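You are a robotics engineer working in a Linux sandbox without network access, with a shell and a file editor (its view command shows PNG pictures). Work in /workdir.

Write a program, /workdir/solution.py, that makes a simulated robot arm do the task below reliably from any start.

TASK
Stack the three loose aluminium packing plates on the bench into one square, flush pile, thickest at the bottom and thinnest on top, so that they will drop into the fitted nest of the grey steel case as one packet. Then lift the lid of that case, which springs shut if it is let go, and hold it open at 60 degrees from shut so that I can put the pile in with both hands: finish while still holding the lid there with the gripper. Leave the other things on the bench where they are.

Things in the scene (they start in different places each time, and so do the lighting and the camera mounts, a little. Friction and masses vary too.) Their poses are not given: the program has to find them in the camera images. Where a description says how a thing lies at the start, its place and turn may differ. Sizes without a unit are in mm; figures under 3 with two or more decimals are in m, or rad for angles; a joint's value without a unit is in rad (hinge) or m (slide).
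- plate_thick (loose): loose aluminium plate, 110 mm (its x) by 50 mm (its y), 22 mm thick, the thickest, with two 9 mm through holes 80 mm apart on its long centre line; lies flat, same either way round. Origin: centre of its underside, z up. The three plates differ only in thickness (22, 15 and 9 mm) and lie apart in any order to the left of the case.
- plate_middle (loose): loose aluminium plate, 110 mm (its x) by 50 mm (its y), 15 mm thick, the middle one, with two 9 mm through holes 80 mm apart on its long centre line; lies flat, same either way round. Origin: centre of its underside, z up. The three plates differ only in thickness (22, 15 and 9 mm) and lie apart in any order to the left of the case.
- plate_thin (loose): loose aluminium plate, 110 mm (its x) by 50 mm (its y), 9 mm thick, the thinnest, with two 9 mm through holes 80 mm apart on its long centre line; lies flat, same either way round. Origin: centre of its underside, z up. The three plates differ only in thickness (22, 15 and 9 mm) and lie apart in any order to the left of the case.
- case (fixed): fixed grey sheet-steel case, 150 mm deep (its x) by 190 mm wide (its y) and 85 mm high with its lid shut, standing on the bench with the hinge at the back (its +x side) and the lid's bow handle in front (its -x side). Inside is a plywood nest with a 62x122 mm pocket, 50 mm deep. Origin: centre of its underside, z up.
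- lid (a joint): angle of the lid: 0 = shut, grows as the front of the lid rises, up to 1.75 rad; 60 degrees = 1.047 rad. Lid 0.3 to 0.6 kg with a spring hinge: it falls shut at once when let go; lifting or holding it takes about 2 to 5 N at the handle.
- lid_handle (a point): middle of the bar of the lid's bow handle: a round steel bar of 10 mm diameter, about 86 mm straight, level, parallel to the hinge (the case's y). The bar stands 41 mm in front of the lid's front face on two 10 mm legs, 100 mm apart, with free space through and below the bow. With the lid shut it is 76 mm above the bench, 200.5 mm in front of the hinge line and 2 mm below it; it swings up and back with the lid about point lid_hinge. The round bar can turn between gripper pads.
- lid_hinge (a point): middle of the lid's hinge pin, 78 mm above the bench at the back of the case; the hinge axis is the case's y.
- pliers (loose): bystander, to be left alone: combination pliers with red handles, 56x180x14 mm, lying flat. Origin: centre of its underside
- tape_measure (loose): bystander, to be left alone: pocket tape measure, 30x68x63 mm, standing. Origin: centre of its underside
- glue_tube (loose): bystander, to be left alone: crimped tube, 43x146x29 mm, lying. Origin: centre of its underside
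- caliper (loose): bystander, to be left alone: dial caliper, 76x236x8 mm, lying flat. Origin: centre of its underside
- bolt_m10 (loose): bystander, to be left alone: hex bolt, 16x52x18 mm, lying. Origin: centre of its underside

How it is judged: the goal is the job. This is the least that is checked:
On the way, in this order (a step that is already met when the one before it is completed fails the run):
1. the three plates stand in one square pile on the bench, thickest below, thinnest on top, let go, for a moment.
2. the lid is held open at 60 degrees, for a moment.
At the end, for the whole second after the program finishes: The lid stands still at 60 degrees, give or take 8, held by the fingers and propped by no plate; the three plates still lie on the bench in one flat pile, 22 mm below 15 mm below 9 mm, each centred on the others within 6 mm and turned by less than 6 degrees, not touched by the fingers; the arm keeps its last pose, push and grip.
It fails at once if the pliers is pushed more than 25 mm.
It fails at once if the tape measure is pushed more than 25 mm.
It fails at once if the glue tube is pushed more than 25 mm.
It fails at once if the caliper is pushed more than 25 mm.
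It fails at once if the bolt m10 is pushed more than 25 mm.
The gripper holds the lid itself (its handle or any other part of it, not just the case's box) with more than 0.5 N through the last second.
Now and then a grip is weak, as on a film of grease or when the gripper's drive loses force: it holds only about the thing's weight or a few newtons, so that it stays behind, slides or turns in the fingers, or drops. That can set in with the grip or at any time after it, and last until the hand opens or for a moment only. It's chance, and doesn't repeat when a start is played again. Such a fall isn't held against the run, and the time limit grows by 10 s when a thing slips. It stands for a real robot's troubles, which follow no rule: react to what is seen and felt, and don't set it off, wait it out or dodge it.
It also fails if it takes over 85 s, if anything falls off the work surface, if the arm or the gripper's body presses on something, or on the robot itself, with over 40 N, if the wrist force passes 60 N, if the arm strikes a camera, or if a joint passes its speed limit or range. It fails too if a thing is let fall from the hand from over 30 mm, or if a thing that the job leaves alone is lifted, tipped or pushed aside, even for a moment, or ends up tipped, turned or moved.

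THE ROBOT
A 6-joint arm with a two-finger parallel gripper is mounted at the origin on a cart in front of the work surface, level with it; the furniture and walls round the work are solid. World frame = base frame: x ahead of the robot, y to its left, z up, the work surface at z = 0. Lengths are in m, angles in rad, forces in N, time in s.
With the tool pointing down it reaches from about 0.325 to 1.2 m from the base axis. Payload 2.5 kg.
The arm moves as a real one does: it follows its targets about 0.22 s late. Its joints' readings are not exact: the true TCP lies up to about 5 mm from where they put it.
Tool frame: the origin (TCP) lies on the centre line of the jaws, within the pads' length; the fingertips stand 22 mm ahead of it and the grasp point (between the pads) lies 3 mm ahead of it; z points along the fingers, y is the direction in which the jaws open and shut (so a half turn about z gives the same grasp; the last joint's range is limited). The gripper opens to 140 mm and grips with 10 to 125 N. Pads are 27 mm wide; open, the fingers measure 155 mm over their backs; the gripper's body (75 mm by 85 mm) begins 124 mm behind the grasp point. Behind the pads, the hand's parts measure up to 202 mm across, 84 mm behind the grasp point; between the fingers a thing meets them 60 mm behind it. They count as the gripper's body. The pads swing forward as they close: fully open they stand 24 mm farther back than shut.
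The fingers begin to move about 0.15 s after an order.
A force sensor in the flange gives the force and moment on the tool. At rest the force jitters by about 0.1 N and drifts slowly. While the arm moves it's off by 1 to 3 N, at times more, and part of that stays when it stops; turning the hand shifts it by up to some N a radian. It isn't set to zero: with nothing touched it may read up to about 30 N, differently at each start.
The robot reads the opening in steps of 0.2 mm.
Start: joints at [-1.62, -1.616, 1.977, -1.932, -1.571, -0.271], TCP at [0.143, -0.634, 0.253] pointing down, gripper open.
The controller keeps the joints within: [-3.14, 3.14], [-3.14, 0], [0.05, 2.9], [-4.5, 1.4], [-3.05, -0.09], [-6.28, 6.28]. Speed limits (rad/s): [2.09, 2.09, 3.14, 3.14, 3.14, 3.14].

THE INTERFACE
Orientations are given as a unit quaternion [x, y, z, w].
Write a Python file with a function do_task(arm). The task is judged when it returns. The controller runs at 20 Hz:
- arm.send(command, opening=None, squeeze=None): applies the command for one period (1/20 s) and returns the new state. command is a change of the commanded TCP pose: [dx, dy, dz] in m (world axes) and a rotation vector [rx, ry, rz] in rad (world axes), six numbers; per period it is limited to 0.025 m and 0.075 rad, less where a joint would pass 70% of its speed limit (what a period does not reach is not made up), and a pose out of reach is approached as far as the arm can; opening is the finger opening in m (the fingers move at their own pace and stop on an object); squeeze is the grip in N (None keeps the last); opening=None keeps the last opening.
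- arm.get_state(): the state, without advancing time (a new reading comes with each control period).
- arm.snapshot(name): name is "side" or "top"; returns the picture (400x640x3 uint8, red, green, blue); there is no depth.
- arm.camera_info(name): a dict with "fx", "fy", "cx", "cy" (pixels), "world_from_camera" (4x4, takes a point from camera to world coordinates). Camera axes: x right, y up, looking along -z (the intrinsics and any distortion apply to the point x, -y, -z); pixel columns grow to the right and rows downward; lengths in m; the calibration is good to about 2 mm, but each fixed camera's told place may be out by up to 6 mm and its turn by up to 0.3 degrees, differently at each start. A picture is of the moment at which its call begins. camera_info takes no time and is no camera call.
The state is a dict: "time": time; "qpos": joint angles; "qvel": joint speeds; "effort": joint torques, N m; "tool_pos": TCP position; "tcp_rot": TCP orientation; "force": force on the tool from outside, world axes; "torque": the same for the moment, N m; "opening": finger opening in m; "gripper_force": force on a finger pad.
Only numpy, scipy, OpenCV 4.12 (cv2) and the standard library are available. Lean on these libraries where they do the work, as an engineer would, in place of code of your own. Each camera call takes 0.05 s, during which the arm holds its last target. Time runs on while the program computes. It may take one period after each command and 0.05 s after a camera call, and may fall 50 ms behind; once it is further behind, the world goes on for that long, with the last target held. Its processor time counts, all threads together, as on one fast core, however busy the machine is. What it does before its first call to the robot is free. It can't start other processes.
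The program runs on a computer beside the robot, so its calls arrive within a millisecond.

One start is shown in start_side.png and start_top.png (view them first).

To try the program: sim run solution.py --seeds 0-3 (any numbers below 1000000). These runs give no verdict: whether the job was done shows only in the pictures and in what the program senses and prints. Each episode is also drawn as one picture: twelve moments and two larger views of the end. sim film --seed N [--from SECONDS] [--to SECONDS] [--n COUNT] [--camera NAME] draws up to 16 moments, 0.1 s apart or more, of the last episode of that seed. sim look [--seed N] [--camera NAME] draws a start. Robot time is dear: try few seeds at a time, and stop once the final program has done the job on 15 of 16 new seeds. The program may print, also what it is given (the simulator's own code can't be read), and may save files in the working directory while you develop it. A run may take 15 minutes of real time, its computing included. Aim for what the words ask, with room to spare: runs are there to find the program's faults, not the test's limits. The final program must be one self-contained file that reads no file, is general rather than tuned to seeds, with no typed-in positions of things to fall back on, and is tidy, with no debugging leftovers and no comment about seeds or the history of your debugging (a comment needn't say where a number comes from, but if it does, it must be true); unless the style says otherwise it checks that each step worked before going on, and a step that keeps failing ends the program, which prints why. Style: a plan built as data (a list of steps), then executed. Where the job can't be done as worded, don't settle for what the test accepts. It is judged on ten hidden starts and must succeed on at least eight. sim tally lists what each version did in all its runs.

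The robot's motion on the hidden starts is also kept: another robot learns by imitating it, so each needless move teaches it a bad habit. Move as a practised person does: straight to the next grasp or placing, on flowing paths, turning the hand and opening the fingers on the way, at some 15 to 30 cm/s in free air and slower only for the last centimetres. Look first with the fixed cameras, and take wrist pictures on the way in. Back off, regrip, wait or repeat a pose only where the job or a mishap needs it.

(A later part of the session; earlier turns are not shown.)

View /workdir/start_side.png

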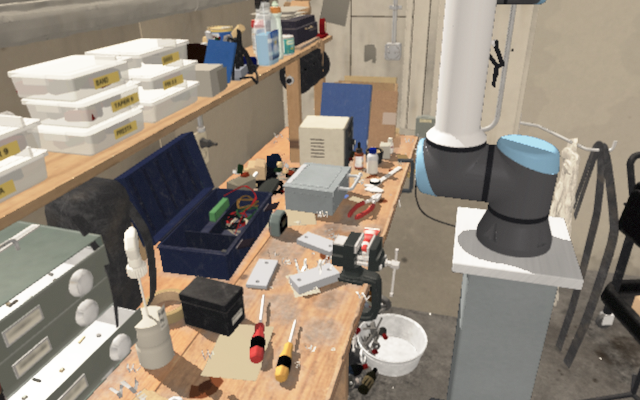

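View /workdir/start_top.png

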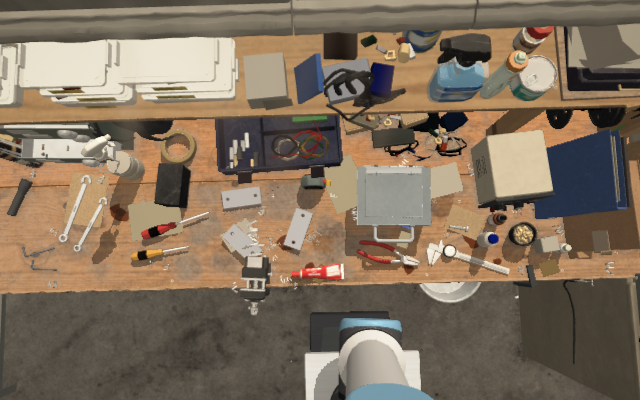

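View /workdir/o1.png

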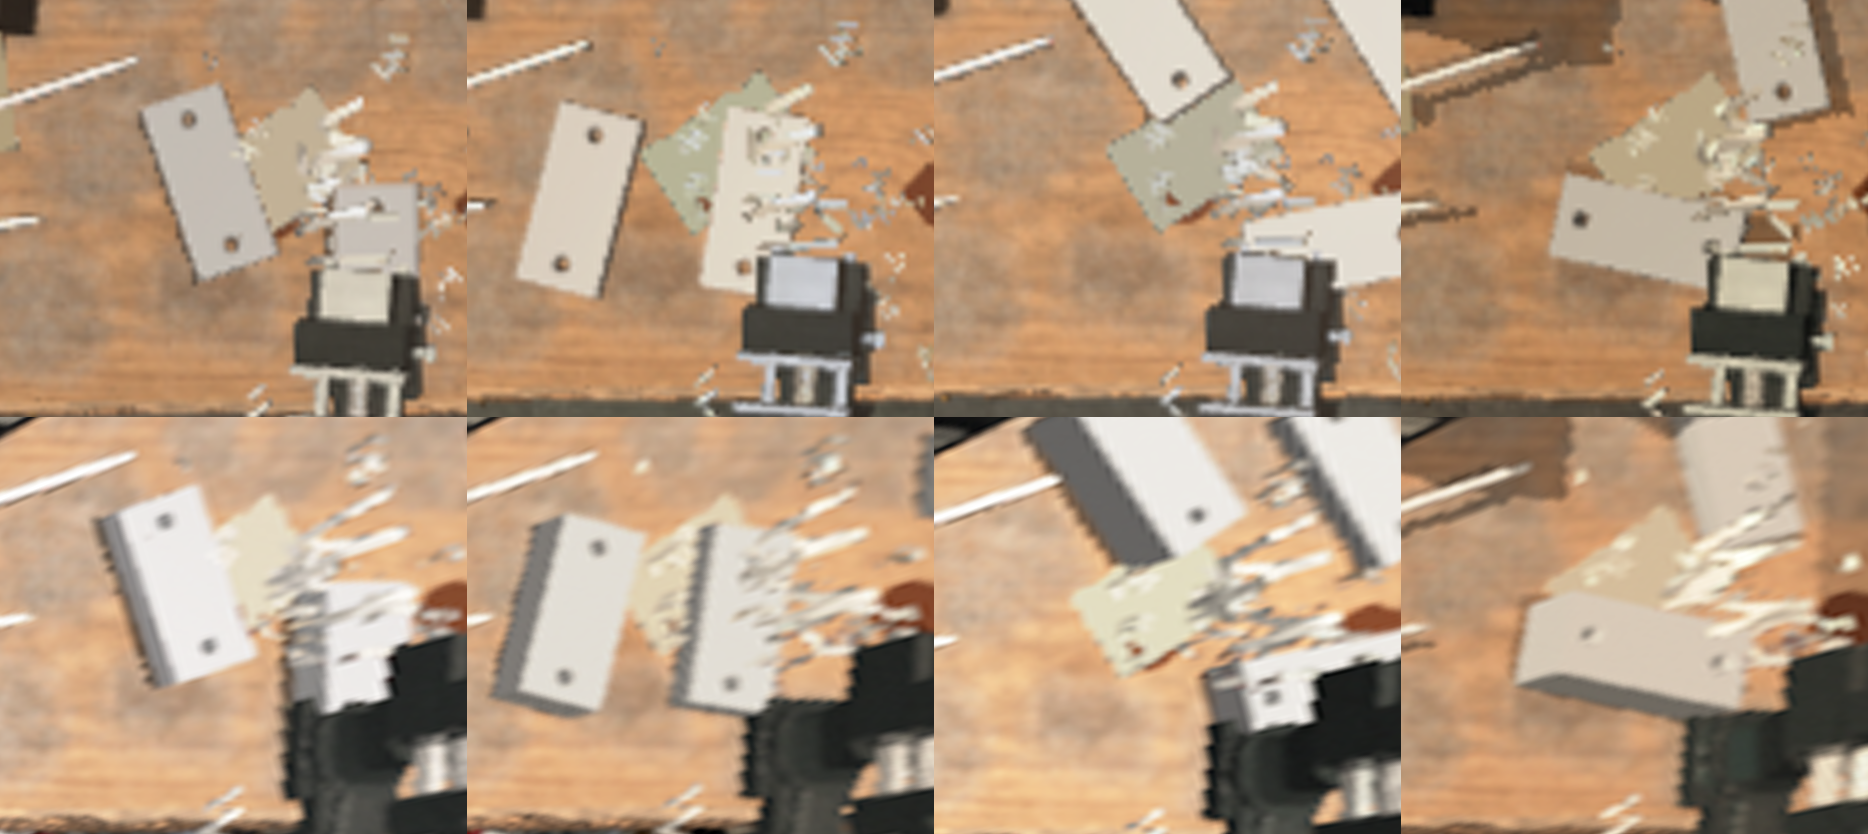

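```bash
cd /workdir; cat > solution.py <<'E'
"""Stack three packing plates into a flush pile, then hold the lid of the case open at 60 degrees.

The plates and the case are found by fitting their edges in both fixed cameras. A carried plate is
followed in the side camera, which takes the error between cameras and arm out of the placing.
The job is a list of steps (make_plan). Every step checks its own result; after a mishap the robot
looks again and plans what is left.
"""
from collections import Counter, deque
from dataclasses import dataclass, replace
from itertools import permutations
from typing import Callable

import cv2
import numpy as np
from scipy.optimize import least_squares
from scipy.spatial.transform import Rotation

cv2.setNumThreads(1)

# The things
PLATE_LENGTH, PLATE_WIDTH = 0.110, 0.050
THICKNESS = {"thick": 0.022, "middle": 0.015, "thin": 0.009}
LID_DEPTH, LID_WIDTH, LID_TOP = 0.159, 0.198, 0.085
BAR = np.array([-0.119, 0.0, 0.076])        # middle of the handle's bar, in the case's frame
HINGE = BAR + [0.2005, 0.0, 0.002]
BAR_LIT_RADIUS = 0.004                      # half the width of the bar's bright part in a picture
LID_ANGLE = np.radians(60)
BENCH = ((0.32, 0.76), (-0.40, 0.70))       # x and y range that is searched
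FLUSH_SHIFT, FLUSH_TURN = 0.003, np.radians(2.8)

# The robot
PERIOD = 0.05
TRAVEL_SPEED, CARRY_SPEED, RISE_SPEED, TOUCH_SPEED = 0.28, 0.22, 0.18, 0.007
TURN_SPEED = 1.1
CRUISE_HEIGHT = 0.100                       # of the TCP: takes a plate over the tape measure
INNER_REACH = 0.46                          # long moves keep this far from the base axis
PICK_OPENING, RELEASE_OPENING, BAR_OPENING = 0.074, 0.066, 0.034
PLATE_SQUEEZE, BAR_SQUEEZE, LIGHT_SQUEEZE = 25.0, 25.0, 10.0
TOUCH_FORCE, BUMP_FORCE = 4.5, 9.0
HOLD_LEAN = np.radians(27)                  # final lean of the hand: clear of the shelf, a pad under the load
MAX_TRIES = 4

UP = np.array([0.0, 0.0, 1.0])
FLIP = np.diag([1.0, -1.0, -1.0])           # between a plate's axes and those of the hand that holds it


class Failure(Exception):
    """The job cannot go on."""


class Mishap(Exception):
    """A step did not work."""


def rotation(vector):
    return cv2.Rodrigues(np.asarray(vector, float))[0]


def rotation_vector(matrix):
    return Rotation.from_matrix(matrix).as_rotvec()


def unit(v):
    return v / np.maximum(np.linalg.norm(v, axis=-1, keepdims=True), 1e-12)


def level(v):
    return v * [1.0, 1.0, 0.0]


def softened(residuals, scale):
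    """Residuals whose squares follow the Cauchy loss, so that stray edges count little."""
    return np.sign(residuals) * scale * np.sqrt(np.log1p((residuals / scale) ** 2))


# ---------------------------------------------------------------- cameras and edge fitting

BRIGHT, GREY = 0, 1     # picture channels in which metal stands out from the wooden bench


@dataclass
class Camera:
    focal: np.ndarray
    centre: np.ndarray
    rot: np.ndarray
    pos: np.ndarray

    @classmethod
    def from_info(cls, info):
        pose = np.array(info["world_from_camera"], float)
        return cls(np.array([info["fx"], -info["fy"]]), np.array([info["cx"], info["cy"]]),
                   pose[:3, :3], pose[:3, 3])

    def project(self, points):
        p = (points - self.pos) @ self.rot
        return self.centre - self.focal * p[..., :2] / p[..., 2:]

    def corrected(self, error):
        return replace(self, pos=self.pos + error[:3], rot=rotation(error[3:]) @ self.rot)


class View:
    """One picture with its camera."""

    def __init__(self, camera, picture):
        self.camera, self.picture = camera, picture
        red, _, blue = cv2.split(cv2.GaussianBlur(picture.astype(np.float32), (3, 3), 0.5))
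        self.channels = cv2.merge([blue / 100, 2 * (blue + 10) / (red + 10)])

    def at(self, pixels):
        return cv2.remap(self.channels, pixels.astype(np.float32), None, cv2.INTER_LINEAR,
                         borderMode=cv2.BORDER_REPLICATE)

    def seen_at(self, points):
        return self.at(self.camera.project(points))


@dataclass
class Box:
    """A plate or the case; its origin is the centre of its underside."""
    pos: np.ndarray
    rot: np.ndarray
    height: float
    size: tuple = (PLATE_LENGTH, PLATE_WIDTH)
    has_bow: bool = False
    shows_foot: bool = True

    @property
    def top(self):
        return self.pos + self.height * self.rot[:, 2]

    def to_world(self, points):
        return points @ self.rot.T + self.pos

    def to_local(self, points):
        return (points - self.pos) @ self.rot

    def moved(self, step):
        """step is x, y, yaw and, if it goes on, z, roll, pitch, all in world axes."""
        x, y, yaw, z, roll, pitch = np.r_[step, np.zeros(6 - len(step))]
        return replace(self, pos=self.pos + [x, y, z], rot=rotation([roll, pitch, yaw]) @ self.rot)

    def face(self, margin=0.005):
        """A grid of world points on the top face."""
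        x, y = np.meshgrid(*(np.arange(margin - s / 2, s / 2 - margin + 1e-6, 0.005) for s in self.size))
        return self.to_world(np.dstack([x, y, np.full_like(x, self.height)]))

    def edges(self, eye):
        """Rows of point, tangent, outward direction and channel along the edges seen from eye."""
        eye, rows = self.to_local(eye), []

        def add(middle, tangent, length, outward, channel):
            steps = np.arange(0.004 - length / 2, length / 2 - 0.003, 0.004)[:, None]
            rest = np.tile(np.r_[tangent, outward, channel], (len(steps), 1))
            rows.append(np.hstack([middle + steps * tangent, rest]))

        for axis in (0, 1):
            for sign in (-1, 1):
                outward, tangent = sign * np.eye(3)[axis], np.eye(3)[1 - axis]
                foot, length = outward * self.size[axis] / 2, self.size[1 - axis]
                add(foot + self.height * UP, tangent, length, outward, BRIGHT)
                facing = unit(eye - foot) @ outward
                if facing > 0.3 and self.shows_foot:
                    add(foot, tangent, length, outward, GREY)
                elif facing < -0.3 and not self.has_bow:
                    add(foot + self.height * UP, tangent, length, outward, GREY)
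        if self.has_bow:
            rods = [(BAR, 1, 0.080), (BAR + [0.022, 0.05, 0], 0, 0.030), (BAR + [0.022, -0.05, 0], 0, 0.030)]
            for middle, axis, length in rods:
                tangent = np.eye(3)[axis]
                across = unit(np.cross(tangent, eye - middle))
                for outward in (across, -across):
                    add(middle + BAR_LIT_RADIUS * outward, tangent, length, outward, BRIGHT)
        return np.vstack(rows)


@dataclass
class Matches:
    """Edge points of a box, in its own frame, and the lines in a picture on which they were found."""
    points: np.ndarray
    normals: np.ndarray
    offsets: np.ndarray
    sought: int

    def residuals(self, camera, box):
        return np.sum(camera.project(box.to_world(self.points)) * self.normals, 1) - self.offsets

    def support(self, camera, box):
        return np.sum(np.exp(-0.5 * (self.residuals(camera, box) / 0.5) ** 2)) / self.sought


def match_edges(view, box, reach, edges=None):
    """Looks for each edge point of the box up to reach pixels to either side of where it should be."""
    if edges is None:
        edges = box.edges(view.camera.pos)
    points = edges[:, :3]
    pixels, along, out = (view.camera.project(box.to_world(p)) for p in
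                          (points, points + 1e-3 * edges[:, 3:6], points + 1e-3 * edges[:, 6:9]))
    normals = unit((along - pixels)[:, ::-1] * [1, -1])
    normals *= np.sign(np.sum(normals * (out - pixels), 1))[:, None]
    pitch = 0.25
    steps = np.arange(-reach - 1, reach + 1.01, pitch)
    rows = np.arange(len(points))
    profile = view.at(pixels[:, None] + steps[:, None] * normals[:, None])[rows, :, edges[:, 9].astype(int)]
    fall, steps = profile[:, :-6] - profile[:, 6:], steps[3:-3]
    best = np.argmax(fall[:, 1:-1] * np.exp(-0.5 * (steps[1:-1] / (1.5 * reach)) ** 2), 1) + 1
    before, peak, after = (fall[rows, best + k] for k in (-1, 0, 1))
    found = (peak > 0.14) & (peak >= np.maximum(before, after) - 0.01)
    vertex = 0.5 * (after - before) / np.maximum(2 * peak - before - after, 1e-6)
    offsets = np.sum(pixels * normals, 1) + steps[best] + pitch * np.clip(vertex, -1, 1)
    return Matches(points[found], normals[found], offsets[found], len(points))


def support(view, box):
    """The share of the box's edges that the picture shows where they should be."""
    return match_edges(view, box, 1.5).support(view.camera, box)


def fit_box(views, box, reaches=(3.0, 1.5), freedom=3):
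    """Moves the box (see Box.moved) until its edges lie on those in the pictures."""
    spread = np.array([0.01, 0.01, 0.2, 0.01, 0.2, 0.2])[:freedom]
    for reach in reaches:
        matches = [match_edges(view, box, reach) for view in views]

        def residuals(x):
            moved = box.moved(x * spread)
            found = np.concatenate([m.residuals(v.camera, moved) for m, v in zip(matches, views)])
            return np.r_[softened(found, reach / 4), x]

        box = box.moved(least_squares(residuals, np.zeros(freedom), max_nfev=5).x * spread)
    return box


def fit_nearby(view, box, span):
    """Fits a box that may be up to span away from where it is thought to be."""
    edges = box.edges(view.camera.pos)
    edges = edges[edges[:, 9] == BRIGHT]
    steps = np.arange(-span, span + 1e-6, 0.002)
    shifts = np.array([[x, y, 0.0] for x in steps for y in steps])
    inner, outer = (view.seen_at(box.to_world(edges[:, :3] + d * edges[:, 6:9]) + shifts[:, None])
                    for d in (-0.003, 0.003))
    shift = shifts[np.argmax(np.clip((inner - outer)[..., BRIGHT], -0.2, 0.5).sum(1))]
    return fit_box([view], box.moved(shift))


def adjust_cameras(views, boxes, seen):
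    """Corrects the views' cameras until both pictures agree, and returns the boxes as they then lie.

    seen[i][k] is box k as it fits view i alone.
    """
    matches = [[match_edges(view, box, 1.5) for box in row] for view, row in zip(views, seen)]
    spread = np.r_[np.tile([0.003] * 3 + [0.0025] * 3, 2), np.tile([0.003, 0.003, 0.03], len(boxes))]

    def unpack(x):
        x = x * spread
        return ([v.camera.corrected(e) for v, e in zip(views, x[:12].reshape(2, 6))],
                [b.moved(step) for b, step in zip(boxes, x[12:].reshape(-1, 3))])

    def residuals(x):
        cameras, moved = unpack(x)
        found = [m.residuals(c, b) for c, row in zip(cameras, matches) for m, b in zip(row, moved)]
        return np.r_[softened(np.concatenate(found), 1.0), 2 * x[:12]]

    cameras, boxes = unpack(least_squares(residuals, np.zeros(len(spread)), max_nfev=7).x)
    for view, camera in zip(views, cameras):
        view.camera = camera
    return boxes


# ---------------------------------------------------------------- finding things on the bench

def bench_grid(cell, height):
    x, y = np.meshgrid(np.arange(*BENCH[0], cell), np.arange(*BENCH[1], cell), indexing="ij")
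    return np.dstack([x, y, np.full_like(x, height)])


def warmth(channels):
    """1 for wood or red, 0 for anything grey."""
    return np.clip((1.45 - channels[..., GREY]) / 0.2, 0, 1)


def search(view, shape, yaws, cell, count, allowed=None):
    """The best places for a box in one view: its outline on edges, and nothing warm inside it."""
    grid = bench_grid(cell, shape.height)
    flat = view.seen_at(grid)
    slope = np.dstack(np.gradient(cv2.GaussianBlur(flat[..., BRIGHT], (0, 0), 0.8)))
    slope /= np.linalg.norm(slope, axis=2, keepdims=True) + 0.08
    layers = [*cv2.split(slope), warmth(flat)]
    edges = shape.edges(10 * UP)
    radius = int(np.linalg.norm(edges[:, :2], axis=1).max() / cell) + 1
    scores = []
    for yaw in yaws:
        turned = shape.moved([0, 0, yaw])
        rim, face = (tuple(np.rint(p.reshape(-1, 3)[:, :2].T / cell).astype(int) + radius)
                     for p in (turned.to_world(edges[:, :3]), turned.face()))
        kernel = np.zeros((2 * radius + 1, 2 * radius + 1, 3), np.float32)
        np.add.at(kernel, rim, -level(edges[:, 6:9] @ turned.rot.T) / len(edges))
        np.add.at(kernel, face, -0.7 * UP / len(face[0]))
        scores.append(sum(cv2.filter2D(layer, -1, k) for layer, k in zip(layers, cv2.split(kernel))))
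    best, best_yaw = np.max(scores, 0), yaws[np.argmax(scores, 0)]
    if allowed is not None:
        best[~allowed(grid)] = -9
    found = []
    for _ in range(count):
        i, j = np.unravel_index(np.argmax(best), best.shape)
        found.append(shape.moved([*grid[i, j, :2], best_yaw[i, j]]))
        cv2.circle(best, (int(j), int(i)), int(0.02 / cell), -9, -1)
    return found


def plate_candidates(top, case, count):
    """Places left of the case that look like a plate in the top view."""
    def left_of_case(grid):
        return case.to_local(grid)[..., 1] > LID_WIDTH / 2 + 0.02

    shape = Box(np.zeros(3), np.eye(3), THICKNESS["middle"])
    found = search(top, shape, np.radians(np.arange(0, 180, 6)), 0.003, count, left_of_case)
    return [fit_box([top], box) for box in found]


def at_height(box, camera, bottom, height):
    """The box with another underside and thickness, its top face staying on the same line of sight."""
    ray = box.top - camera.pos
    top = camera.pos + ray * (bottom + height - camera.pos[2]) / ray[2]
    return replace(box, pos=top - height * UP, height=height)


def likeness(view, box, colour):
    """How much the picture shows a plate of this colour there: up to 1 for its edges, 0.5 for its face."""
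    face = view.seen_at(box.face())
    same = np.exp(-0.5 * np.sum(((face - colour) / [0.12 * colour[BRIGHT], 0.08]) ** 2, -1))
    return support(view, box) + 0.5 * same.mean() - warmth(face).mean()


def face_colour(view, box):
    return np.median(view.seen_at(box.face()), (0, 1))


def survey(views):
    """Finds the case and the three plates (by name), and corrects the views' cameras."""
    top, side = views
    lid = Box(np.zeros(3), np.eye(3), LID_TOP, (LID_DEPTH, LID_WIDTH), has_bow=True, shows_foot=False)
    case = fit_box([top], search(top, lid, np.radians(np.arange(-60, 61, 4)), 0.004, 1)[0], (3.0, 2.0, 1.5))
    case, = adjust_cameras(views, [case], [[case], [fit_nearby(side, case, 0.024)]])
    if support(top, case) < 0.4:
        raise Failure("the case is not to be seen")

    candidates = plate_candidates(top, case, 8)
    colours = [face_colour(view, candidates[0]) for view in views]
    trials = {}
    for k, candidate in enumerate(candidates):
        for name, thickness in THICKNESS.items():
            box = at_height(candidate, top.camera, 0.0, thickness)
            in_side = fit_box([side], box)
            mismatch = min(np.linalg.norm(in_side.pos - box.pos) / 0.004, 3)
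            score = likeness(top, box, colours[0]) + likeness(side, in_side, colours[1]) - 0.02 * mismatch ** 2
            trials[k, name] = score, box, in_side

    def total(choice):
        centres = np.array([candidates[k].pos for k in choice])
        apart = np.linalg.norm(centres - np.roll(centres, 1, 0), axis=1).min() > PLATE_WIDTH
        return apart * sum(trials[key][0] for key in zip(choice, THICKNESS))

    choice = max(permutations(range(len(candidates)), 3), key=total)
    scores, in_top, in_side = zip(*(trials[key] for key in zip(choice, THICKNESS)))
    if min(scores) < 0.7:
        raise Failure("fewer than three plates are to be seen")
    boxes = adjust_cameras(views, [case, *in_top], [[case, *in_top], [case, *in_side]])
    case, *plates = [fit_box(views, box, (1.5,)) for box in boxes]
    return case, dict(zip(THICKNESS, plates))


def misfit(upper, lower):
    """How far a plate is from lying flush on another, as a share of what is allowed."""
    skew = np.arccos(min(abs(upper.rot[:, 0] @ lower.rot[:, 0]), 1.0))
    return max(np.linalg.norm(upper.pos - lower.top) / FLUSH_SHIFT, skew / FLUSH_TURN)


def covered_share(lower, upper):
    """The share of a plate's top face that has the other plate above it."""
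    inside = np.abs(upper.to_local(lower.face(0.001))[..., :2]) < np.array(upper.size) / 2
    return inside.all(-1).mean() * (upper.top[2] > lower.top[2] + 0.004)


def find_stray_plate(views, case, height, others):
    """Finds a plate that may lie on the bench, on one of the other plates, or lean on them."""
    top = views[0]
    trials = []
    for candidate in plate_candidates(top, case, 6):
        near = [o for o in others if np.linalg.norm(level(o.pos - candidate.pos)) < PLATE_LENGTH]
        for bottom in [0.0] + [o.top[2] for o in near]:
            box = replace(at_height(candidate, top.camera, bottom, height), shows_foot=bottom == 0)
            trials.append((0.1, fit_box(views, box)))
            if bottom > 0:
                box = at_height(candidate, top.camera, bottom / 2, height)
                trials.append((0.0, fit_box(views, box, (6.0, 4.0, 3.0, 1.5), freedom=6)))

    def score(trial):
        bonus, box = trial
        is_other = any(np.linalg.norm(level(box.top - o.top)) < 0.02 and box.top[2] < o.top[2] + 0.6 * height
                       for o in others)
        return bonus - 9 * is_other + sum(support(v, box) - warmth(v.seen_at(box.face())).mean() for v in views)

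    best = max(trials, key=score)
    if score(best) < 0.7:
        raise Failure("a plate is lost from sight")
    return best[1]


class Clutter:
    """Where the bench is bare, and how far it is to dark, bulky things such as the vise."""
    CELL = 0.005

    def __init__(self, top):
        self.grid = bench_grid(self.CELL, 0.03)
        pixels = top.camera.project(self.grid).astype(np.float32)
        red, green, _ = cv2.split(cv2.remap(top.picture, pixels, None, cv2.INTER_LINEAR))
        wood = (warmth(top.at(pixels)) > 0.5) & (green > 0.5 * red)
        dark = red < 0.4 * np.median(red[wood])
        self.to_dark, self.to_things = self.distance_to(dark), self.distance_to(dark | ~wood)

    def distance_to(self, mask):
        mask = cv2.morphologyEx(mask.astype(np.uint8), cv2.MORPH_OPEN, np.ones((3, 3), np.uint8))
        return cv2.distanceTransform(1 - mask, cv2.DIST_L2, 5) * self.CELL

    def room(self, points):
        cells = np.rint((points[..., :2] - self.grid[0, 0, :2]) / self.CELL).astype(int)
        cells = np.clip(cells, 0, np.array(self.to_dark.shape) - 1)
        return self.to_dark[cells[..., 0], cells[..., 1]]

    def detour(self, start, end):
        """How far to bow a path sideways to keep the hand away from bulky things and from the base."""
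        share = np.linspace(0, 1, 21)[:, None]
        sideways = unit(np.cross(UP, end - start))
        inner = min(INNER_REACH, *(np.linalg.norm(level(p)) for p in (start, end)))

        def cost(bow):
            path = level(start + share * (end - start) + np.sin(np.pi * share) * bow)
            low = (start + share * (end - start))[:, 2] < 0.17
            crowding = np.maximum(0.08 - self.room(path), 0) * low
            too_near = np.maximum(inner - np.linalg.norm(path, axis=1), 0)
            return np.linalg.norm(np.diff(path, axis=0), axis=1).sum() + 4 * crowding.mean() + 20 * too_near.mean()

        bows = np.linalg.norm(level(end - start)) * np.linspace(-0.25, 0.25, 21)
        return min((b * sideways for b in bows), key=cost)

    def clear_spot(self, plates):
        """A bare place for one plate, near the plates but not among them."""
        room = np.minimum(self.to_things, self.to_dark - 0.03)
        for plate in plates:
            room = np.minimum(room, np.linalg.norm(level(self.grid - plate.pos), axis=2) - PLATE_LENGTH / 2)
        away = np.linalg.norm(level(self.grid - np.mean([p.pos for p in plates], 0)), axis=2)
        score = np.minimum(room, 0.075) - 0.1 * away
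        return level(self.grid[np.unravel_index(np.argmax(score), score.shape)])


# ---------------------------------------------------------------- moving the hand

def tip_reach(opening):
    """How far the fingertips stand ahead of the TCP; the pads swing back on links as they open."""
    return 0.022 - 0.1 * (1 - np.sqrt(1 - (opening / 0.2 - 0.049) ** 2))


def duration(distance, speed):
    """The time that a move takes with its ramps."""
    return abs(distance) / speed + min(0.4, 0.15 + abs(distance) / speed)


@dataclass
class Move:
    """A smooth displacement; overlapping moves add up to one flowing path."""
    start: float
    length: float
    shift: Callable
    turn: np.ndarray

    def share(self, time):
        ramp = min(0.4, self.length / 2)

        def ramped(t):
            t = max(t, 0.0)
            return t - ramp / 2 if t > ramp else t / 2 - ramp / (2 * np.pi) * np.sin(np.pi * t / ramp)

        t = time - self.start
        return (ramped(t) - ramped(t - self.length + ramp)) / (self.length - ramp)


class Hand:
    """Turns queued moves into the controller's commands and keeps the latest readings."""

    def __init__(self, arm):
        self.arm, self.state = arm, arm.get_state()
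        self.target, self.target_rot = self.pos, self.rot
        self.sent, self.sent_rot = self.pos, self.rot
        self.opening, self.squeeze = None, None
        self.clock, self.moves = 0.0, []
        self.forces = deque([self.force], maxlen=12)

    @property
    def pos(self):
        return np.array(self.state["tool_pos"], float)

    @property
    def rot(self):
        return Rotation.from_quat(self.state["tcp_rot"]).as_matrix()

    @property
    def force(self):
        return np.array(self.state["force"], float)

    @property
    def usual_force(self):
        return np.median(self.forces, 0)

    @property
    def gap(self):
        return self.state["opening"]

    @property
    def goal(self):
        """Where the queued moves end."""
        return self.target + sum(m.shift(1.0) - m.shift(m.share(self.clock)) for m in self.moves)

    @property
    def time_left(self):
        return max((m.start + m.length - self.clock for m in self.moves), default=0.0)

    def queue(self, length, shift=np.zeros(3), turn=np.zeros(3), delay=0.0, bow=np.zeros(3)):
        self.queue_path(length, lambda s: s * shift + np.sin(np.pi * s) * bow, turn, delay)

    def queue_path(self, length, path, turn, delay=0.0):
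        self.moves.append(Move(self.clock + delay, length, path, turn))

    def turn_to(self, rot):
        """The shorter turn to this orientation or to the equal grasp half a turn round."""
        return min((rotation_vector(r @ self.target_rot.T) for r in (rot, rot * [-1, -1, 1])), key=np.linalg.norm)

    def tick(self, periods=1):
        """Sends one command. With periods=2 it also covers the camera call that follows."""
        before, self.clock = self.clock, self.clock + periods * PERIOD
        for move in self.moves:
            was, now = move.share(before), move.share(self.clock)
            self.target = self.target + move.shift(now) - move.shift(was)
            self.target_rot = rotation((now - was) * move.turn) @ self.target_rot
        self.moves = [m for m in self.moves if m.start + m.length > self.clock]
        shift, turn = self.target - self.sent, rotation_vector(self.target_rot @ self.sent_rot.T)
        scale = 1 / max(1.0, np.linalg.norm(shift) / 0.024, np.linalg.norm(turn) / 0.072)
        self.sent, self.sent_rot = self.sent + scale * shift, rotation(scale * turn) @ self.sent_rot
        self.state = self.arm.send(scale * np.r_[shift, turn], opening=self.opening, squeeze=self.squeeze)
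        self.forces.append(self.force)

    def run(self, seconds):
        for _ in range(round(seconds / PERIOD)):
            self.tick()

    def brake(self):
        """Drops the queued moves; the arm's own lag rounds the stop."""
        self.moves = []

    def back_off(self, distance):
        """Takes back the commands that the arm has not yet followed."""
        self.brake()
        self.target = self.pos + distance * UP
        self.tick()

    def pressed(self, limit):
        return (self.force - self.usual_force)[2] > limit

    def arrive(self):
        """Finishes the queued moves. Stops and returns False if the hand meets something."""
        while self.moves:
            self.tick()
            if self.pressed(BUMP_FORCE):
                self.back_off(0.001)
                return False
        return True

    def touch_down(self, depth):
        """Creeps down by up to depth. Returns the TCP's height at contact, or None."""
        for _ in range(round(depth / TOUCH_SPEED / PERIOD)):
            self.target = self.target - TOUCH_SPEED * PERIOD * UP
            self.tick()
            if self.pressed(TOUCH_FORCE):
                height = self.pos[2]
                self.back_off(0.0005)
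                return height
        return None

    def close(self, squeeze, each_period=lambda: None):
        """Shuts the fingers until they stand still."""
        self.opening, self.squeeze = 0.0, squeeze
        gaps = []
        while len(gaps) < 6 or (gaps[-3] - gaps[-1] > 0.0005 and len(gaps) < 40):
            each_period()
            self.tick()
            gaps.append(self.gap)


# ---------------------------------------------------------------- the robot's picture of the job

class Grip:
    """Where a held plate is, as the cameras see it.

    The estimate has four parts: the x and y offset from the arm's readings to the cameras' world,
    and the plate's shift along its length and its yaw in the hand.
    """

    def __init__(self, hand, plate, offset, offset_cov):
        self.hand, self.plate = hand, plate
        length_axis = hand.rot[:, 0]
        relative = plate.pos - hand.pos - offset
        self.depth = relative @ hand.rot[:, 2]
        self.estimate = np.r_[offset[:2], relative @ length_axis, 0.0]
        from_offset = np.vstack([np.eye(2), -length_axis[:2], np.zeros(2)])
        self.cov = from_offset @ offset_cov @ from_offset.T + np.diag([0, 0, 0.001, 0.01]) ** 2

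    def plate_at(self, pos, rot, estimate):
        origin = pos + np.r_[estimate[:2], 0.0] + rot @ [estimate[2], 0.0, self.depth]
        return replace(self.plate, pos=origin, rot=rot @ FLIP @ rotation(estimate[3] * UP), shows_foot=True)

    def edges_in_sight(self, box, eye):
        edges = box.edges(eye)
        towards_eye = unit(box.to_local(eye))
        x, y, z = np.abs(edges[:, None, :3] + np.arange(0, 0.14, 0.004)[:, None] * towards_eye).T
        behind_finger = (x < 0.019) & (y > 0.022) & (y < np.where(z < 0.05, 0.042, 0.075))
        return edges[~behind_finger.any(0)]

    def update(self, view):
        """Folds in one picture, taken at the hand's latest readings."""
        pos, rot = self.hand.pos, self.hand.rot
        self.cov = self.cov + np.diag([0.0003, 0.0003, 0.0003, 0.002]) ** 2
        root, x = np.linalg.cholesky(self.cov), np.zeros(4)

        def plate(x):
            return self.plate_at(pos, rot, self.estimate + root @ x)

        edges = self.edges_in_sight(plate(x), view.camera.pos)
        for reach in (3.0, 1.5):
            matches = match_edges(view, plate(x), reach, edges)
            fit = least_squares(lambda x: np.r_[softened(matches.residuals(view.camera, plate(x)), reach / 3), x],
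                                x, max_nfev=5)
            x = fit.x
        if matches.support(view.camera, plate(x)) > 0.35:
            self.estimate = self.estimate + root @ x
            self.cov = root @ np.linalg.inv(fit.jac.T @ fit.jac) @ root.T


class Job:
    """The robot, its cameras and what it knows of the bench."""

    def __init__(self, arm):
        self.arm = arm
        self.cameras = {name: Camera.from_info(arm.camera_info(name)) for name in ("top", "side")}
        top, side = self.look("top"), self.look("side")
        self.case, self.plates = survey([top, side])
        self.cameras = {"top": top.camera, "side": side.camera}
        self.clutter = Clutter(top)
        self.hand = Hand(arm)
        self.offset, self.offset_cov = np.zeros(3), np.eye(2) * 0.004 ** 2
        self.grip = None            # of the plate in the hand
        self.handled = None         # name of the plate that was last taken or tried
        self.no_load = None         # force reading just before the bar is gripped

    def look(self, name):
        return View(self.cameras[name], self.arm.snapshot(name))

    def glance(self, name):
        """A picture taken without breaking the hand's stride."""
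        self.hand.tick(2)
        return self.look(name)

    def travel(self, goal, rot, speed, cruise=CRUISE_HEIGHT, straight_down=0.035):
        """Queues one arch: up to the cruising height, across while turning, and down to the goal."""
        hand = self.hand
        start, turn = hand.goal, hand.turn_to(rot)
        if np.linalg.norm(level(goal - start)) < 0.02:
            cruise = goal[2] + 0.01
        if start[2] < cruise:
            hand.queue(duration(cruise - start[2], RISE_SPEED), (cruise - start[2]) * UP)
        delay = 0.4 * hand.time_left if hand.pos[2] < cruise - 0.04 else 0.0
        across = level(goal - start) + min(cruise - start[2], 0.0) * UP
        bow = self.clutter.detour(level(start) + max(start[2], cruise) * UP, level(goal) + cruise * UP)
        length = max(duration(np.hypot(np.linalg.norm(across), 2.2 * np.linalg.norm(bow)), speed),
                     duration(np.linalg.norm(turn), TURN_SPEED))
        hand.queue(length, across, turn, delay, bow)
        drop = cruise - goal[2]
        descent = duration(drop, 0.8 * RISE_SPEED)
        overlap = descent * max(0.0, 1 - straight_down / drop)
        hand.queue(descent, -drop * UP, delay=max(delay + length - overlap, 0.0))


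# ---------------------------------------------------------------- the steps

def pick_up(job, name):
    """Grips a plate across its width."""
    hand, plate = job.hand, job.plates[name]
    job.handled = name
    hand.opening = PICK_OPENING
    feel_for_bench = plate.height < 0.012 and plate.pos[2] < 0.002
    tips_above = 0.005 if feel_for_bench else min(plate.height / 2 - 0.002, 0.006)
    stand_off = tips_above + tip_reach(PICK_OPENING if feel_for_bench else PLATE_WIDTH)
    job.travel(plate.pos + stand_off * plate.rot[:, 2] - job.offset, plate.rot @ FLIP, TRAVEL_SPEED)
    if not hand.arrive():
        raise Mishap(f"the fingers met something on the way down to the {name} plate")
    if feel_for_bench:
        bench = hand.touch_down(0.013)
        if bench is None:
            raise Mishap(f"the bench was not felt beside the {name} plate")
        hand.target[2] = bench + tip_reach(PLATE_WIDTH) - tip_reach(PICK_OPENING) + 0.0015
    hand.run(0.1)
    hand.close(PLATE_SQUEEZE)
    if abs(hand.gap - PLATE_WIDTH) > 0.006:
        raise Mishap(f"the fingers closed to {hand.gap * 1000:.0f} mm on the {name} plate")
    job.grip = Grip(hand, plate, job.offset, job.offset_cov)


def lay_down(job, name, site):
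    """Carries the held plate to the site (a pose for it), steering by the side camera, and lets go."""
    hand, grip = job.hand, job.grip
    hover = 0.0025
    rot = rotation(hand.turn_to(site.rot @ FLIP)) @ hand.target_rot

    def hand_pose():
        turned = rotation(-grip.estimate[3] * UP) @ rot
        return site.pos + hover * UP - grip.plate_at(np.zeros(3), turned, grip.estimate).pos, turned

    goal, aimed = hand_pose()
    job.travel(goal, aimed, CARRY_SPEED, straight_down=0.02)
    next_look = hand.clock + 0.3
    while hand.time_left > 0.3:
        if hand.clock >= next_look and hand.target[2] > goal[2] + 0.01:
            grip.update(job.glance("side"))
            goal, turned = hand_pose()
            hand.queue(0.3, goal - hand.goal, rotation_vector(turned @ aimed.T))
            aimed, next_look = turned, hand.clock + 0.25
        hand.tick()
        if hand.gap < PLATE_WIDTH - 0.008:
            hand.brake()
            raise Mishap(f"the {name} plate slipped from the fingers")
        if hand.pressed(BUMP_FORCE) and hand.target[2] < goal[2] + 0.02:
            hand.back_off(0.0005)
            break
    else:
        if hand.arrive():
            hand.touch_down(hover + 0.005)
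    job.offset, job.offset_cov = np.r_[grip.estimate[:2], 0.0], grip.cov[:2, :2] + np.eye(2) * 0.001 ** 2
    hand.opening = RELEASE_OPENING
    hand.run(0.25)
    job.plates[name] = site
    rise = CRUISE_HEIGHT - hand.target[2]
    hand.queue(duration(rise, RISE_SPEED), rise * UP)
    hand.run(0.35)
    side = job.glance("side")
    seen = fit_box([side], site)
    if support(side, seen) > 0.4:
        job.plates[name] = seen
    elif support(side, site) < 0.15:
        raise Mishap(f"the {name} plate is not to be seen where it was laid")


def stack(job, name, on):
    """Lays the held plate flush on the plate below it."""
    lower, base = job.plates[on], job.plates["thick"]
    pos = level(lower.pos + base.pos) / 2 + lower.top[2] * UP
    lay_down(job, name, replace(base, pos=pos, height=THICKNESS[name], shows_foot=False))
    if not is_stacked(job, name):
        raise Mishap(f"the {name} plate is not flush on the pile")


def set_aside(job, name):
    """Lays the held plate on a bare part of the bench."""
    plate = job.plates[name]
    yaw = np.arctan2(plate.rot[1, 0], plate.rot[0, 0])
    spot = job.clutter.clear_spot(list(job.plates.values()))
    lay_down(job, name, Box(spot, rotation(yaw * UP), plate.height))
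    if np.linalg.norm(job.plates[name].pos - spot) > 0.01:
        raise Mishap(f"the {name} plate did not land on the bare spot")


def reach_handle(job):
    """Brings the open fingers round the bar from above, and checks the pile from both cameras on the way."""
    hand, case = job.hand, job.case
    rot = case.rot @ rotation(np.pi / 2 * UP) @ FLIP
    goal = case.to_world(BAR) + 0.004 * UP - job.offset
    job.travel(goal, rot, TRAVEL_SPEED, cruise=LID_TOP + 0.05, straight_down=0.04)
    while hand.time_left > 0.9:
        hand.tick()
        if hand.pos[2] > CRUISE_HEIGHT - 0.01:
            hand.opening = BAR_OPENING
    hand.opening = BAR_OPENING
    if job.handled is not None:
        views = [job.glance("top"), job.glance("side")]
        job.plates["thin"] = fit_box(views, job.plates["thin"])
        if max(support(view, job.plates["thin"]) for view in views) < 0.4 or not is_stacked(job, "thin"):
            hand.brake()
            raise Mishap("the pile is not flush")
        job.handled = None
    if not hand.arrive():
        raise Mishap("the fingers met something on the way down to the handle")


def holds_bar(hand):
    return 0.004 < hand.gap < 0.014


def grip_handle(job):
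    """Closes lightly on the bar, giving way sideways until it is centred, then takes a firm grip."""
    hand = job.hand
    hand.run(0.1)
    job.no_load, jaws = hand.usual_force, hand.rot[:, 1]

    def give_way():
        push = (hand.force - job.no_load) @ jaws
        if abs(push) > 3:
            hand.target = hand.target + jaws * ((hand.pos - hand.target) @ jaws + push * 5e-5)
        return abs(push) > 4

    hand.close(LIGHT_SQUEEZE, give_way)
    for _ in range(40):
        if not give_way():
            break
        hand.tick()
    hand.squeeze = BAR_SQUEEZE
    if not holds_bar(hand):
        raise Mishap(f"the fingers closed to {hand.gap * 1000:.0f} mm on the handle")


def raise_lid(job):
    """Swings the bar round the hinge, giving way along the radius, and holds it."""
    hand, case = job.hand, job.case
    axis, lever = case.rot[:, 1], case.rot @ (BAR - HINGE)
    length = duration(LID_ANGLE * np.linalg.norm(lever), 0.13)
    hand.queue_path(length, lambda s: rotation(s * LID_ANGLE * axis) @ lever - lever, -HOLD_LEAN * axis)
    hinge = hand.pos - lever
    for _ in range(round((length + 0.6) / PERIOD)):
        radial = unit(hand.pos - hinge)
        push = (hand.force - job.no_load) @ radial
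        hand.target = hand.target + radial * (push - np.clip(push, -5, 5)) * 6e-6
        hand.tick()
        if hand.gap < 0.004:
            hand.brake()
            raise Mishap("the handle slipped from the fingers")
    if not holds_bar(hand) or hand.state["gripper_force"] < 1:
        raise Mishap("the handle is not held")


# ---------------------------------------------------------------- the plan

@dataclass
class Step:
    action: Callable
    arguments: tuple = ()

    def __str__(self):
        return " ".join([self.action.__name__, *self.arguments])


def is_stacked(job, name):
    """Whether a plate, and all below it, lie flush on the thick plate."""
    thick, middle, thin = (job.plates[n] for n in THICKNESS)
    if name == "middle":
        return misfit(middle, thick) < 1
    return misfit(middle, thick) < 1 and misfit(thin, replace(thick, height=middle.top[2])) < 1


def make_plan(job):
    """The steps that are still to be done."""
    thick, middle, thin = (job.plates[n] for n in THICKNESS)
    plan = []
    if not is_stacked(job, "middle"):
        if covered_share(thick, thin) + covered_share(middle, thin) > 0:
            plan += [Step(pick_up, ("thin",)), Step(set_aside, ("thin",))]
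        no_room_for_pile = job.clutter.room(thick.face(0.0)).min() < 0.008 or thick.pos[2] > 0.003
        if no_room_for_pile and covered_share(thick, middle) == 0:
            plan += [Step(pick_up, ("thick",)), Step(set_aside, ("thick",))]
        plan += [Step(pick_up, ("middle",)), Step(stack, ("middle", "thick"))]
    if not is_stacked(job, "thin"):
        plan += [Step(pick_up, ("thin",)), Step(stack, ("thin", "middle"))]
    return plan + [Step(reach_handle), Step(grip_handle), Step(raise_lid)]


def recover(job):
    """Frees the hand after a mishap and, if a plate was concerned, finds out where the plates are."""
    hand, name = job.hand, job.handled
    if name is None:
        hand.opening = BAR_OPENING
        rise = max(LID_TOP + 0.03 - hand.target[2], 0.0)
        hand.run(0.2)
        hand.queue(duration(rise, RISE_SPEED), rise * UP)
        hand.arrive()
        return
    hand.opening = PICK_OPENING
    hand.run(0.2)
    rise = max(CRUISE_HEIGHT - hand.goal[2], 0.0)
    hand.queue(duration(rise, RISE_SPEED), rise * UP)
    hand.arrive()
    plate = job.plates[name]
    if plate.pos[2] < 0.002:
        side = job.look("side")
        seen = fit_nearby(side, plate, 0.012)
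        if support(side, seen) > 0.65:
            job.plates[name] = seen
            return
    out_of_sight = job.case.to_world(BAR) + 0.09 * UP
    hand.queue(0.6, (out_of_sight - hand.target)[2] * UP)
    across = level(out_of_sight - hand.target)
    hand.queue(duration(np.linalg.norm(across), TRAVEL_SPEED), across)
    hand.arrive()
    views = [job.look("top"), job.look("side")]
    others = [n for n in THICKNESS if n != name]
    job.plates[name] = find_stray_plate(views, job.case, THICKNESS[name], [job.plates[n] for n in others])
    for other in others:
        plate = job.plates[other]
        if all(covered_share(plate, upper) < 0.6 for upper in job.plates.values()):
            job.plates[other] = fit_box(views, plate, (5.0, 3.0, 1.5))


def do_task(arm):
    try:
        job = Job(arm)
        plan, mishaps = make_plan(job), Counter()
        while plan:
            step = plan.pop(0)
            try:
                step.action(job, *step.arguments)
            except Mishap as mishap:
                print(f"{step}: {mishap}")
                mishaps[str(step)] += 1
                if mishaps[str(step)] == MAX_TRIES:
                    raise Failure(f"'{step}' failed {MAX_TRIES} times")
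                recover(job)
                plan = make_plan(job)
        print("The plates are stacked and the lid is held open.")
    except Failure as failure:
        print(f"Stopped: {failure}.")
E
cat > t1.py <<'E'
from lib import *
import solution as S
from solution import *
import time,sys,types
np.set_printoptions(precision=2,suppress=True,linewidth=150)
def draw(im,cam,boxes,roi,f=3,pts=()):
    im=cv2.resize(im[roi[0]:roi[1],roi[2]:roi[3],::-1],None,fx=f,fy=f,interpolation=cv2.INTER_CUBIC)
    for P,c in [(b.to_world(b.edges(cam.pos)[:,:3]),c) for b,c in boxes]+list(pts):
        for p in cam.project(P):
            cv2.circle(im,(int((p[0]-roi[2]+.5)*f),int((p[1]-roi[0]+.5)*f)),0,c,2)
    return im
if __name__=='__main__':
  o=[]
  for i,d in enumerate(D):
    t=time.process_time()
    v=[View(Camera.from_info(d[n+'_i']),d[n][0]) for n in('top','side')]
    try: case,pl=survey(v)
    except Failure as e: print(i,e);continue
    cl=Clutter(v[0])
    t=time.process_time()-t
    job=types.SimpleNamespace(plates=pl,clutter=cl)
    n=len(make_plan(job))
    print(i,'%.2fs'%t,np.array([[support(w,b) for w in v] for b in [case,*pl.values()]]).ravel(),
      'dis',np.array([np.linalg.norm(fit_box(v[:1],b).pos-fit_box(v[1:],b).pos)*1e3 for b in [case,*pl.values()]]),n)
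    bs=list(zip([case,*pl.values()],[(255,0,255),(0,0,255),(0,200,0),(255,0,0)]))
    pts=[];u=np.linspace(0,1,30)[:,None]
    th=pl['thick']
    sp=replace(th,pos=cl.clear_spot(list(pl.values()))); bs.append((sp,(0,255,255) if n>7 else (90,90,90)))
    if n>7: th=sp
    for k in('middle','thin'):
        a,b=pl[k].pos,th.pos;pts.append((a+u*(b-a)+np.sin(np.pi*u)*cl.detour(a,b),(0,0,0)))
    o.append(draw(d['top'][0],v[0].camera,bs,(160,300,170,420),1.5,pts))
  o=o[-40:];o+=[o[0]*0]*(-len(o)%5)
  cv2.imwrite('o1.png',np.vstack([np.hstack(o[i:i+5]) for i in range(0,len(o),5)]))
E
OMP_NUM_THREADS=1 OPENBLAS_NUM_THREADS=1 python3 t1.py
```

View /workdir/o1.png

```text
0 0.85s [0.81 0.74 0.93 0.84 0.94 0.93 0.83 0.79] dis [1.68 0.8  1.06 0.65] 7
1 0.82s [0.76 0.75 0.95 0.8  0.97 0.92 0.97 0.92] dis [0.33 0.71 0.16 0.31] 7
2 0.80s [0.75 0.8  0.96 0.83 0.93 0.91 0.88 0.87] dis [1.35 0.15 0.16 0.49] 7
3 0.83s [0.76 0.65 0.85 0.72 0.92 0.87 0.97 0.81] dis [1.65 0.19 0.59 0.5 ] 7
4 0.81s [0.76 0.76 0.98 0.83 0.89 0.87 0.93 0.8 ] dis [2.08 0.29 0.67 0.87] 7
5 0.81s [0.78 0.79 0.95 0.88 0.97 0.91 0.94 0.82] dis [0.62 0.79 0.63 0.67] 7
6 1.12s [0.79 0.75 0.93 0.71 0.96 0.83 0.95 0.77] dis [1.8  0.29 1.   0.47] 7
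7 0.97s [0.76 0.77 0.97 0.78 0.86 0.72 0.96 0.74] dis [1.4  0.3  0.23 0.51] 7
8 1.27s [0.69 0.82 0.95 0.89 0.96 0.94 0.95 0.86] dis [1.93 0.22 0.8  0.09] 7
9 1.29s [0.71 0.74 0.92 0.79 0.69 0.69 0.95 0.82] dis [1.57 0.25 0.35 0.71] 7
10 1.24s [0.68 0.66 0.68 0.49 0.97 0.82 0.94 0.82] dis [0.18 0.49 0.97 0.76] 9
11 1.07s [0.73 0.54 0.95 0.84 0.96 0.93 0.9  0.72] dis [2.99 0.88 0.42 1.43] 7
12 0.85s [0.87 0.69 0.96 0.9  0.69 0.71 0.86 0.69] dis [1.78 0.37 0.87 0.43] 7
13 0.84s [0.67 0.64 0.85 0.64 0.89 0.87 0.96 0.92] dis [2.23 0.65 0.86 0.37] 7
14 1.63s [0.76 0.77 0.97 0.7  0.96 0.93 0.96 0.9 ] dis [2.23 0.84 0.26 0.32] 7
15 1.47s [0.77 0.78 0.96 0.8  0.96 0.88 0.89 0.91] dis [1.98 0.83 0.22 0.52] 7
16 1.31s [0.8  0.7  0.93 0.88 0.94 0.9  0.92 0.74] dis [1.77 0.55 0.08 0.52] 9
17 1.27s [0.79 0.76 0.96 0.89 0.95 0.89 0.93 0.85] dis [1.49 0.52 0.23 0.32] 7
18 1.30s [0.7  0.78 0.95 0.81 0.96 0.95 0.92 0.73] dis [1.76 0.54 0.62 0.68] 7
19 1.35s [0.68 0.77 0.97 0.93 0.95 0.93 0.62 0.72] dis [2.01 0.24 0.27 0.72] 7
20 1.31s [0.65 0.77 0.94 0.86 0.78 0.66 0.96 0.94] dis [0.81 0.35 0.72 0.2 ] 7
21 1.07s [0.77 0.72 0.88 0.9  0.72 0.48 0.93 0.9 ] dis [1.98 1.52 0.72 0.92] 7
22 1.31s [0.7  0.74 0.97 0.94 0.97 0.89 0.95 0.91] dis [2.57 0.38 0.26 0.53] 7
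23 1.30s [0.68 0.53 0.69 0.73 0.97 0.52 0.94 0.69] dis [2.13 1.11 1.09 0.73] 7
24 1.25s [0.78 0.74 0.95 0.74 0.7  0.64 0.97 0.89] dis [1.6  0.6  0.5  0.82] 7
25 0.96s [0.73 0.75 0.96 0.91 0.93 0.87 0.97 0.33] dis [0.96 0.73 0.83 3.3 ] 7
26 0.84s [0.74 0.78 0.94 0.9  0.75 0.73 0.94 0.82] dis [0.73 0.67 0.66 0.66] 7
27 0.84s [0.66 0.7  0.94 0.89 0.93 0.66 0.84 0.87] dis [2.59 0.45 0.54 0.37] 7
28 0.84s [0.76 0.62 0.7  0.84 0.92 0.8  0.96 0.67] dis [2.91 0.63 0.56 0.66] 9
29 1.22s [0.78 0.73 0.83 0.7  0.94 0.79 0.88 0.72] dis [0.35 0.73 0.14 0.82] 7
30 1.21s [0.77 0.76 0.92 0.83 0.91 0.86 0.98 0.86] dis [2.23 0.98 0.82 0.42] 7
31 1.20s [0.77 0.72 0.95 0.86 0.32 0.22 0.83 0.83] dis [ 0.96  0.59 10.11  1.42] 7
32 1.07s [0.8  0.75 0.89 0.76 0.92 0.87 0.96 0.9 ] dis [2.85 1.05 1.66 0.38] 7
33 1.20s [0.74 0.78 0.92 0.46 0.96 0.95 0.77 0.68] dis [0.35 0.47 0.69 0.27] 7
34 0.99s [0.7  0.53 0.96 0.82 0.85 0.69 0.96 0.93] dis [1.94 0.36 0.18 0.78] 7
35 0.89s [0.79 0.77 0.85 0.79 0.97 0.94 0.94 0.69] dis [2.28 0.63 0.42 1.32] 7
36 0.82s [0.83 0.78 0.94 0.65 0.95 0.91 0.97 0.88] dis [0.92 0.33 0.21 0.08] 7
37 0.79s [0.76 0.59 0.96 0.84 0.94 0.88 0.96 0.87] dis [1.47 0.46 0.24 0.45] 7
38 0.81s [0.74 0.58 0.95 0.73 0.92 0.79 0.95 0.84] dis [2.87 0.43 0.62 0.56] 7
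39 0.78s [0.71 0.59 0.84 0.67 0.94 0.74 0.97 0.87] dis [1.27 0.15 0.55 0.4 ] 7
```

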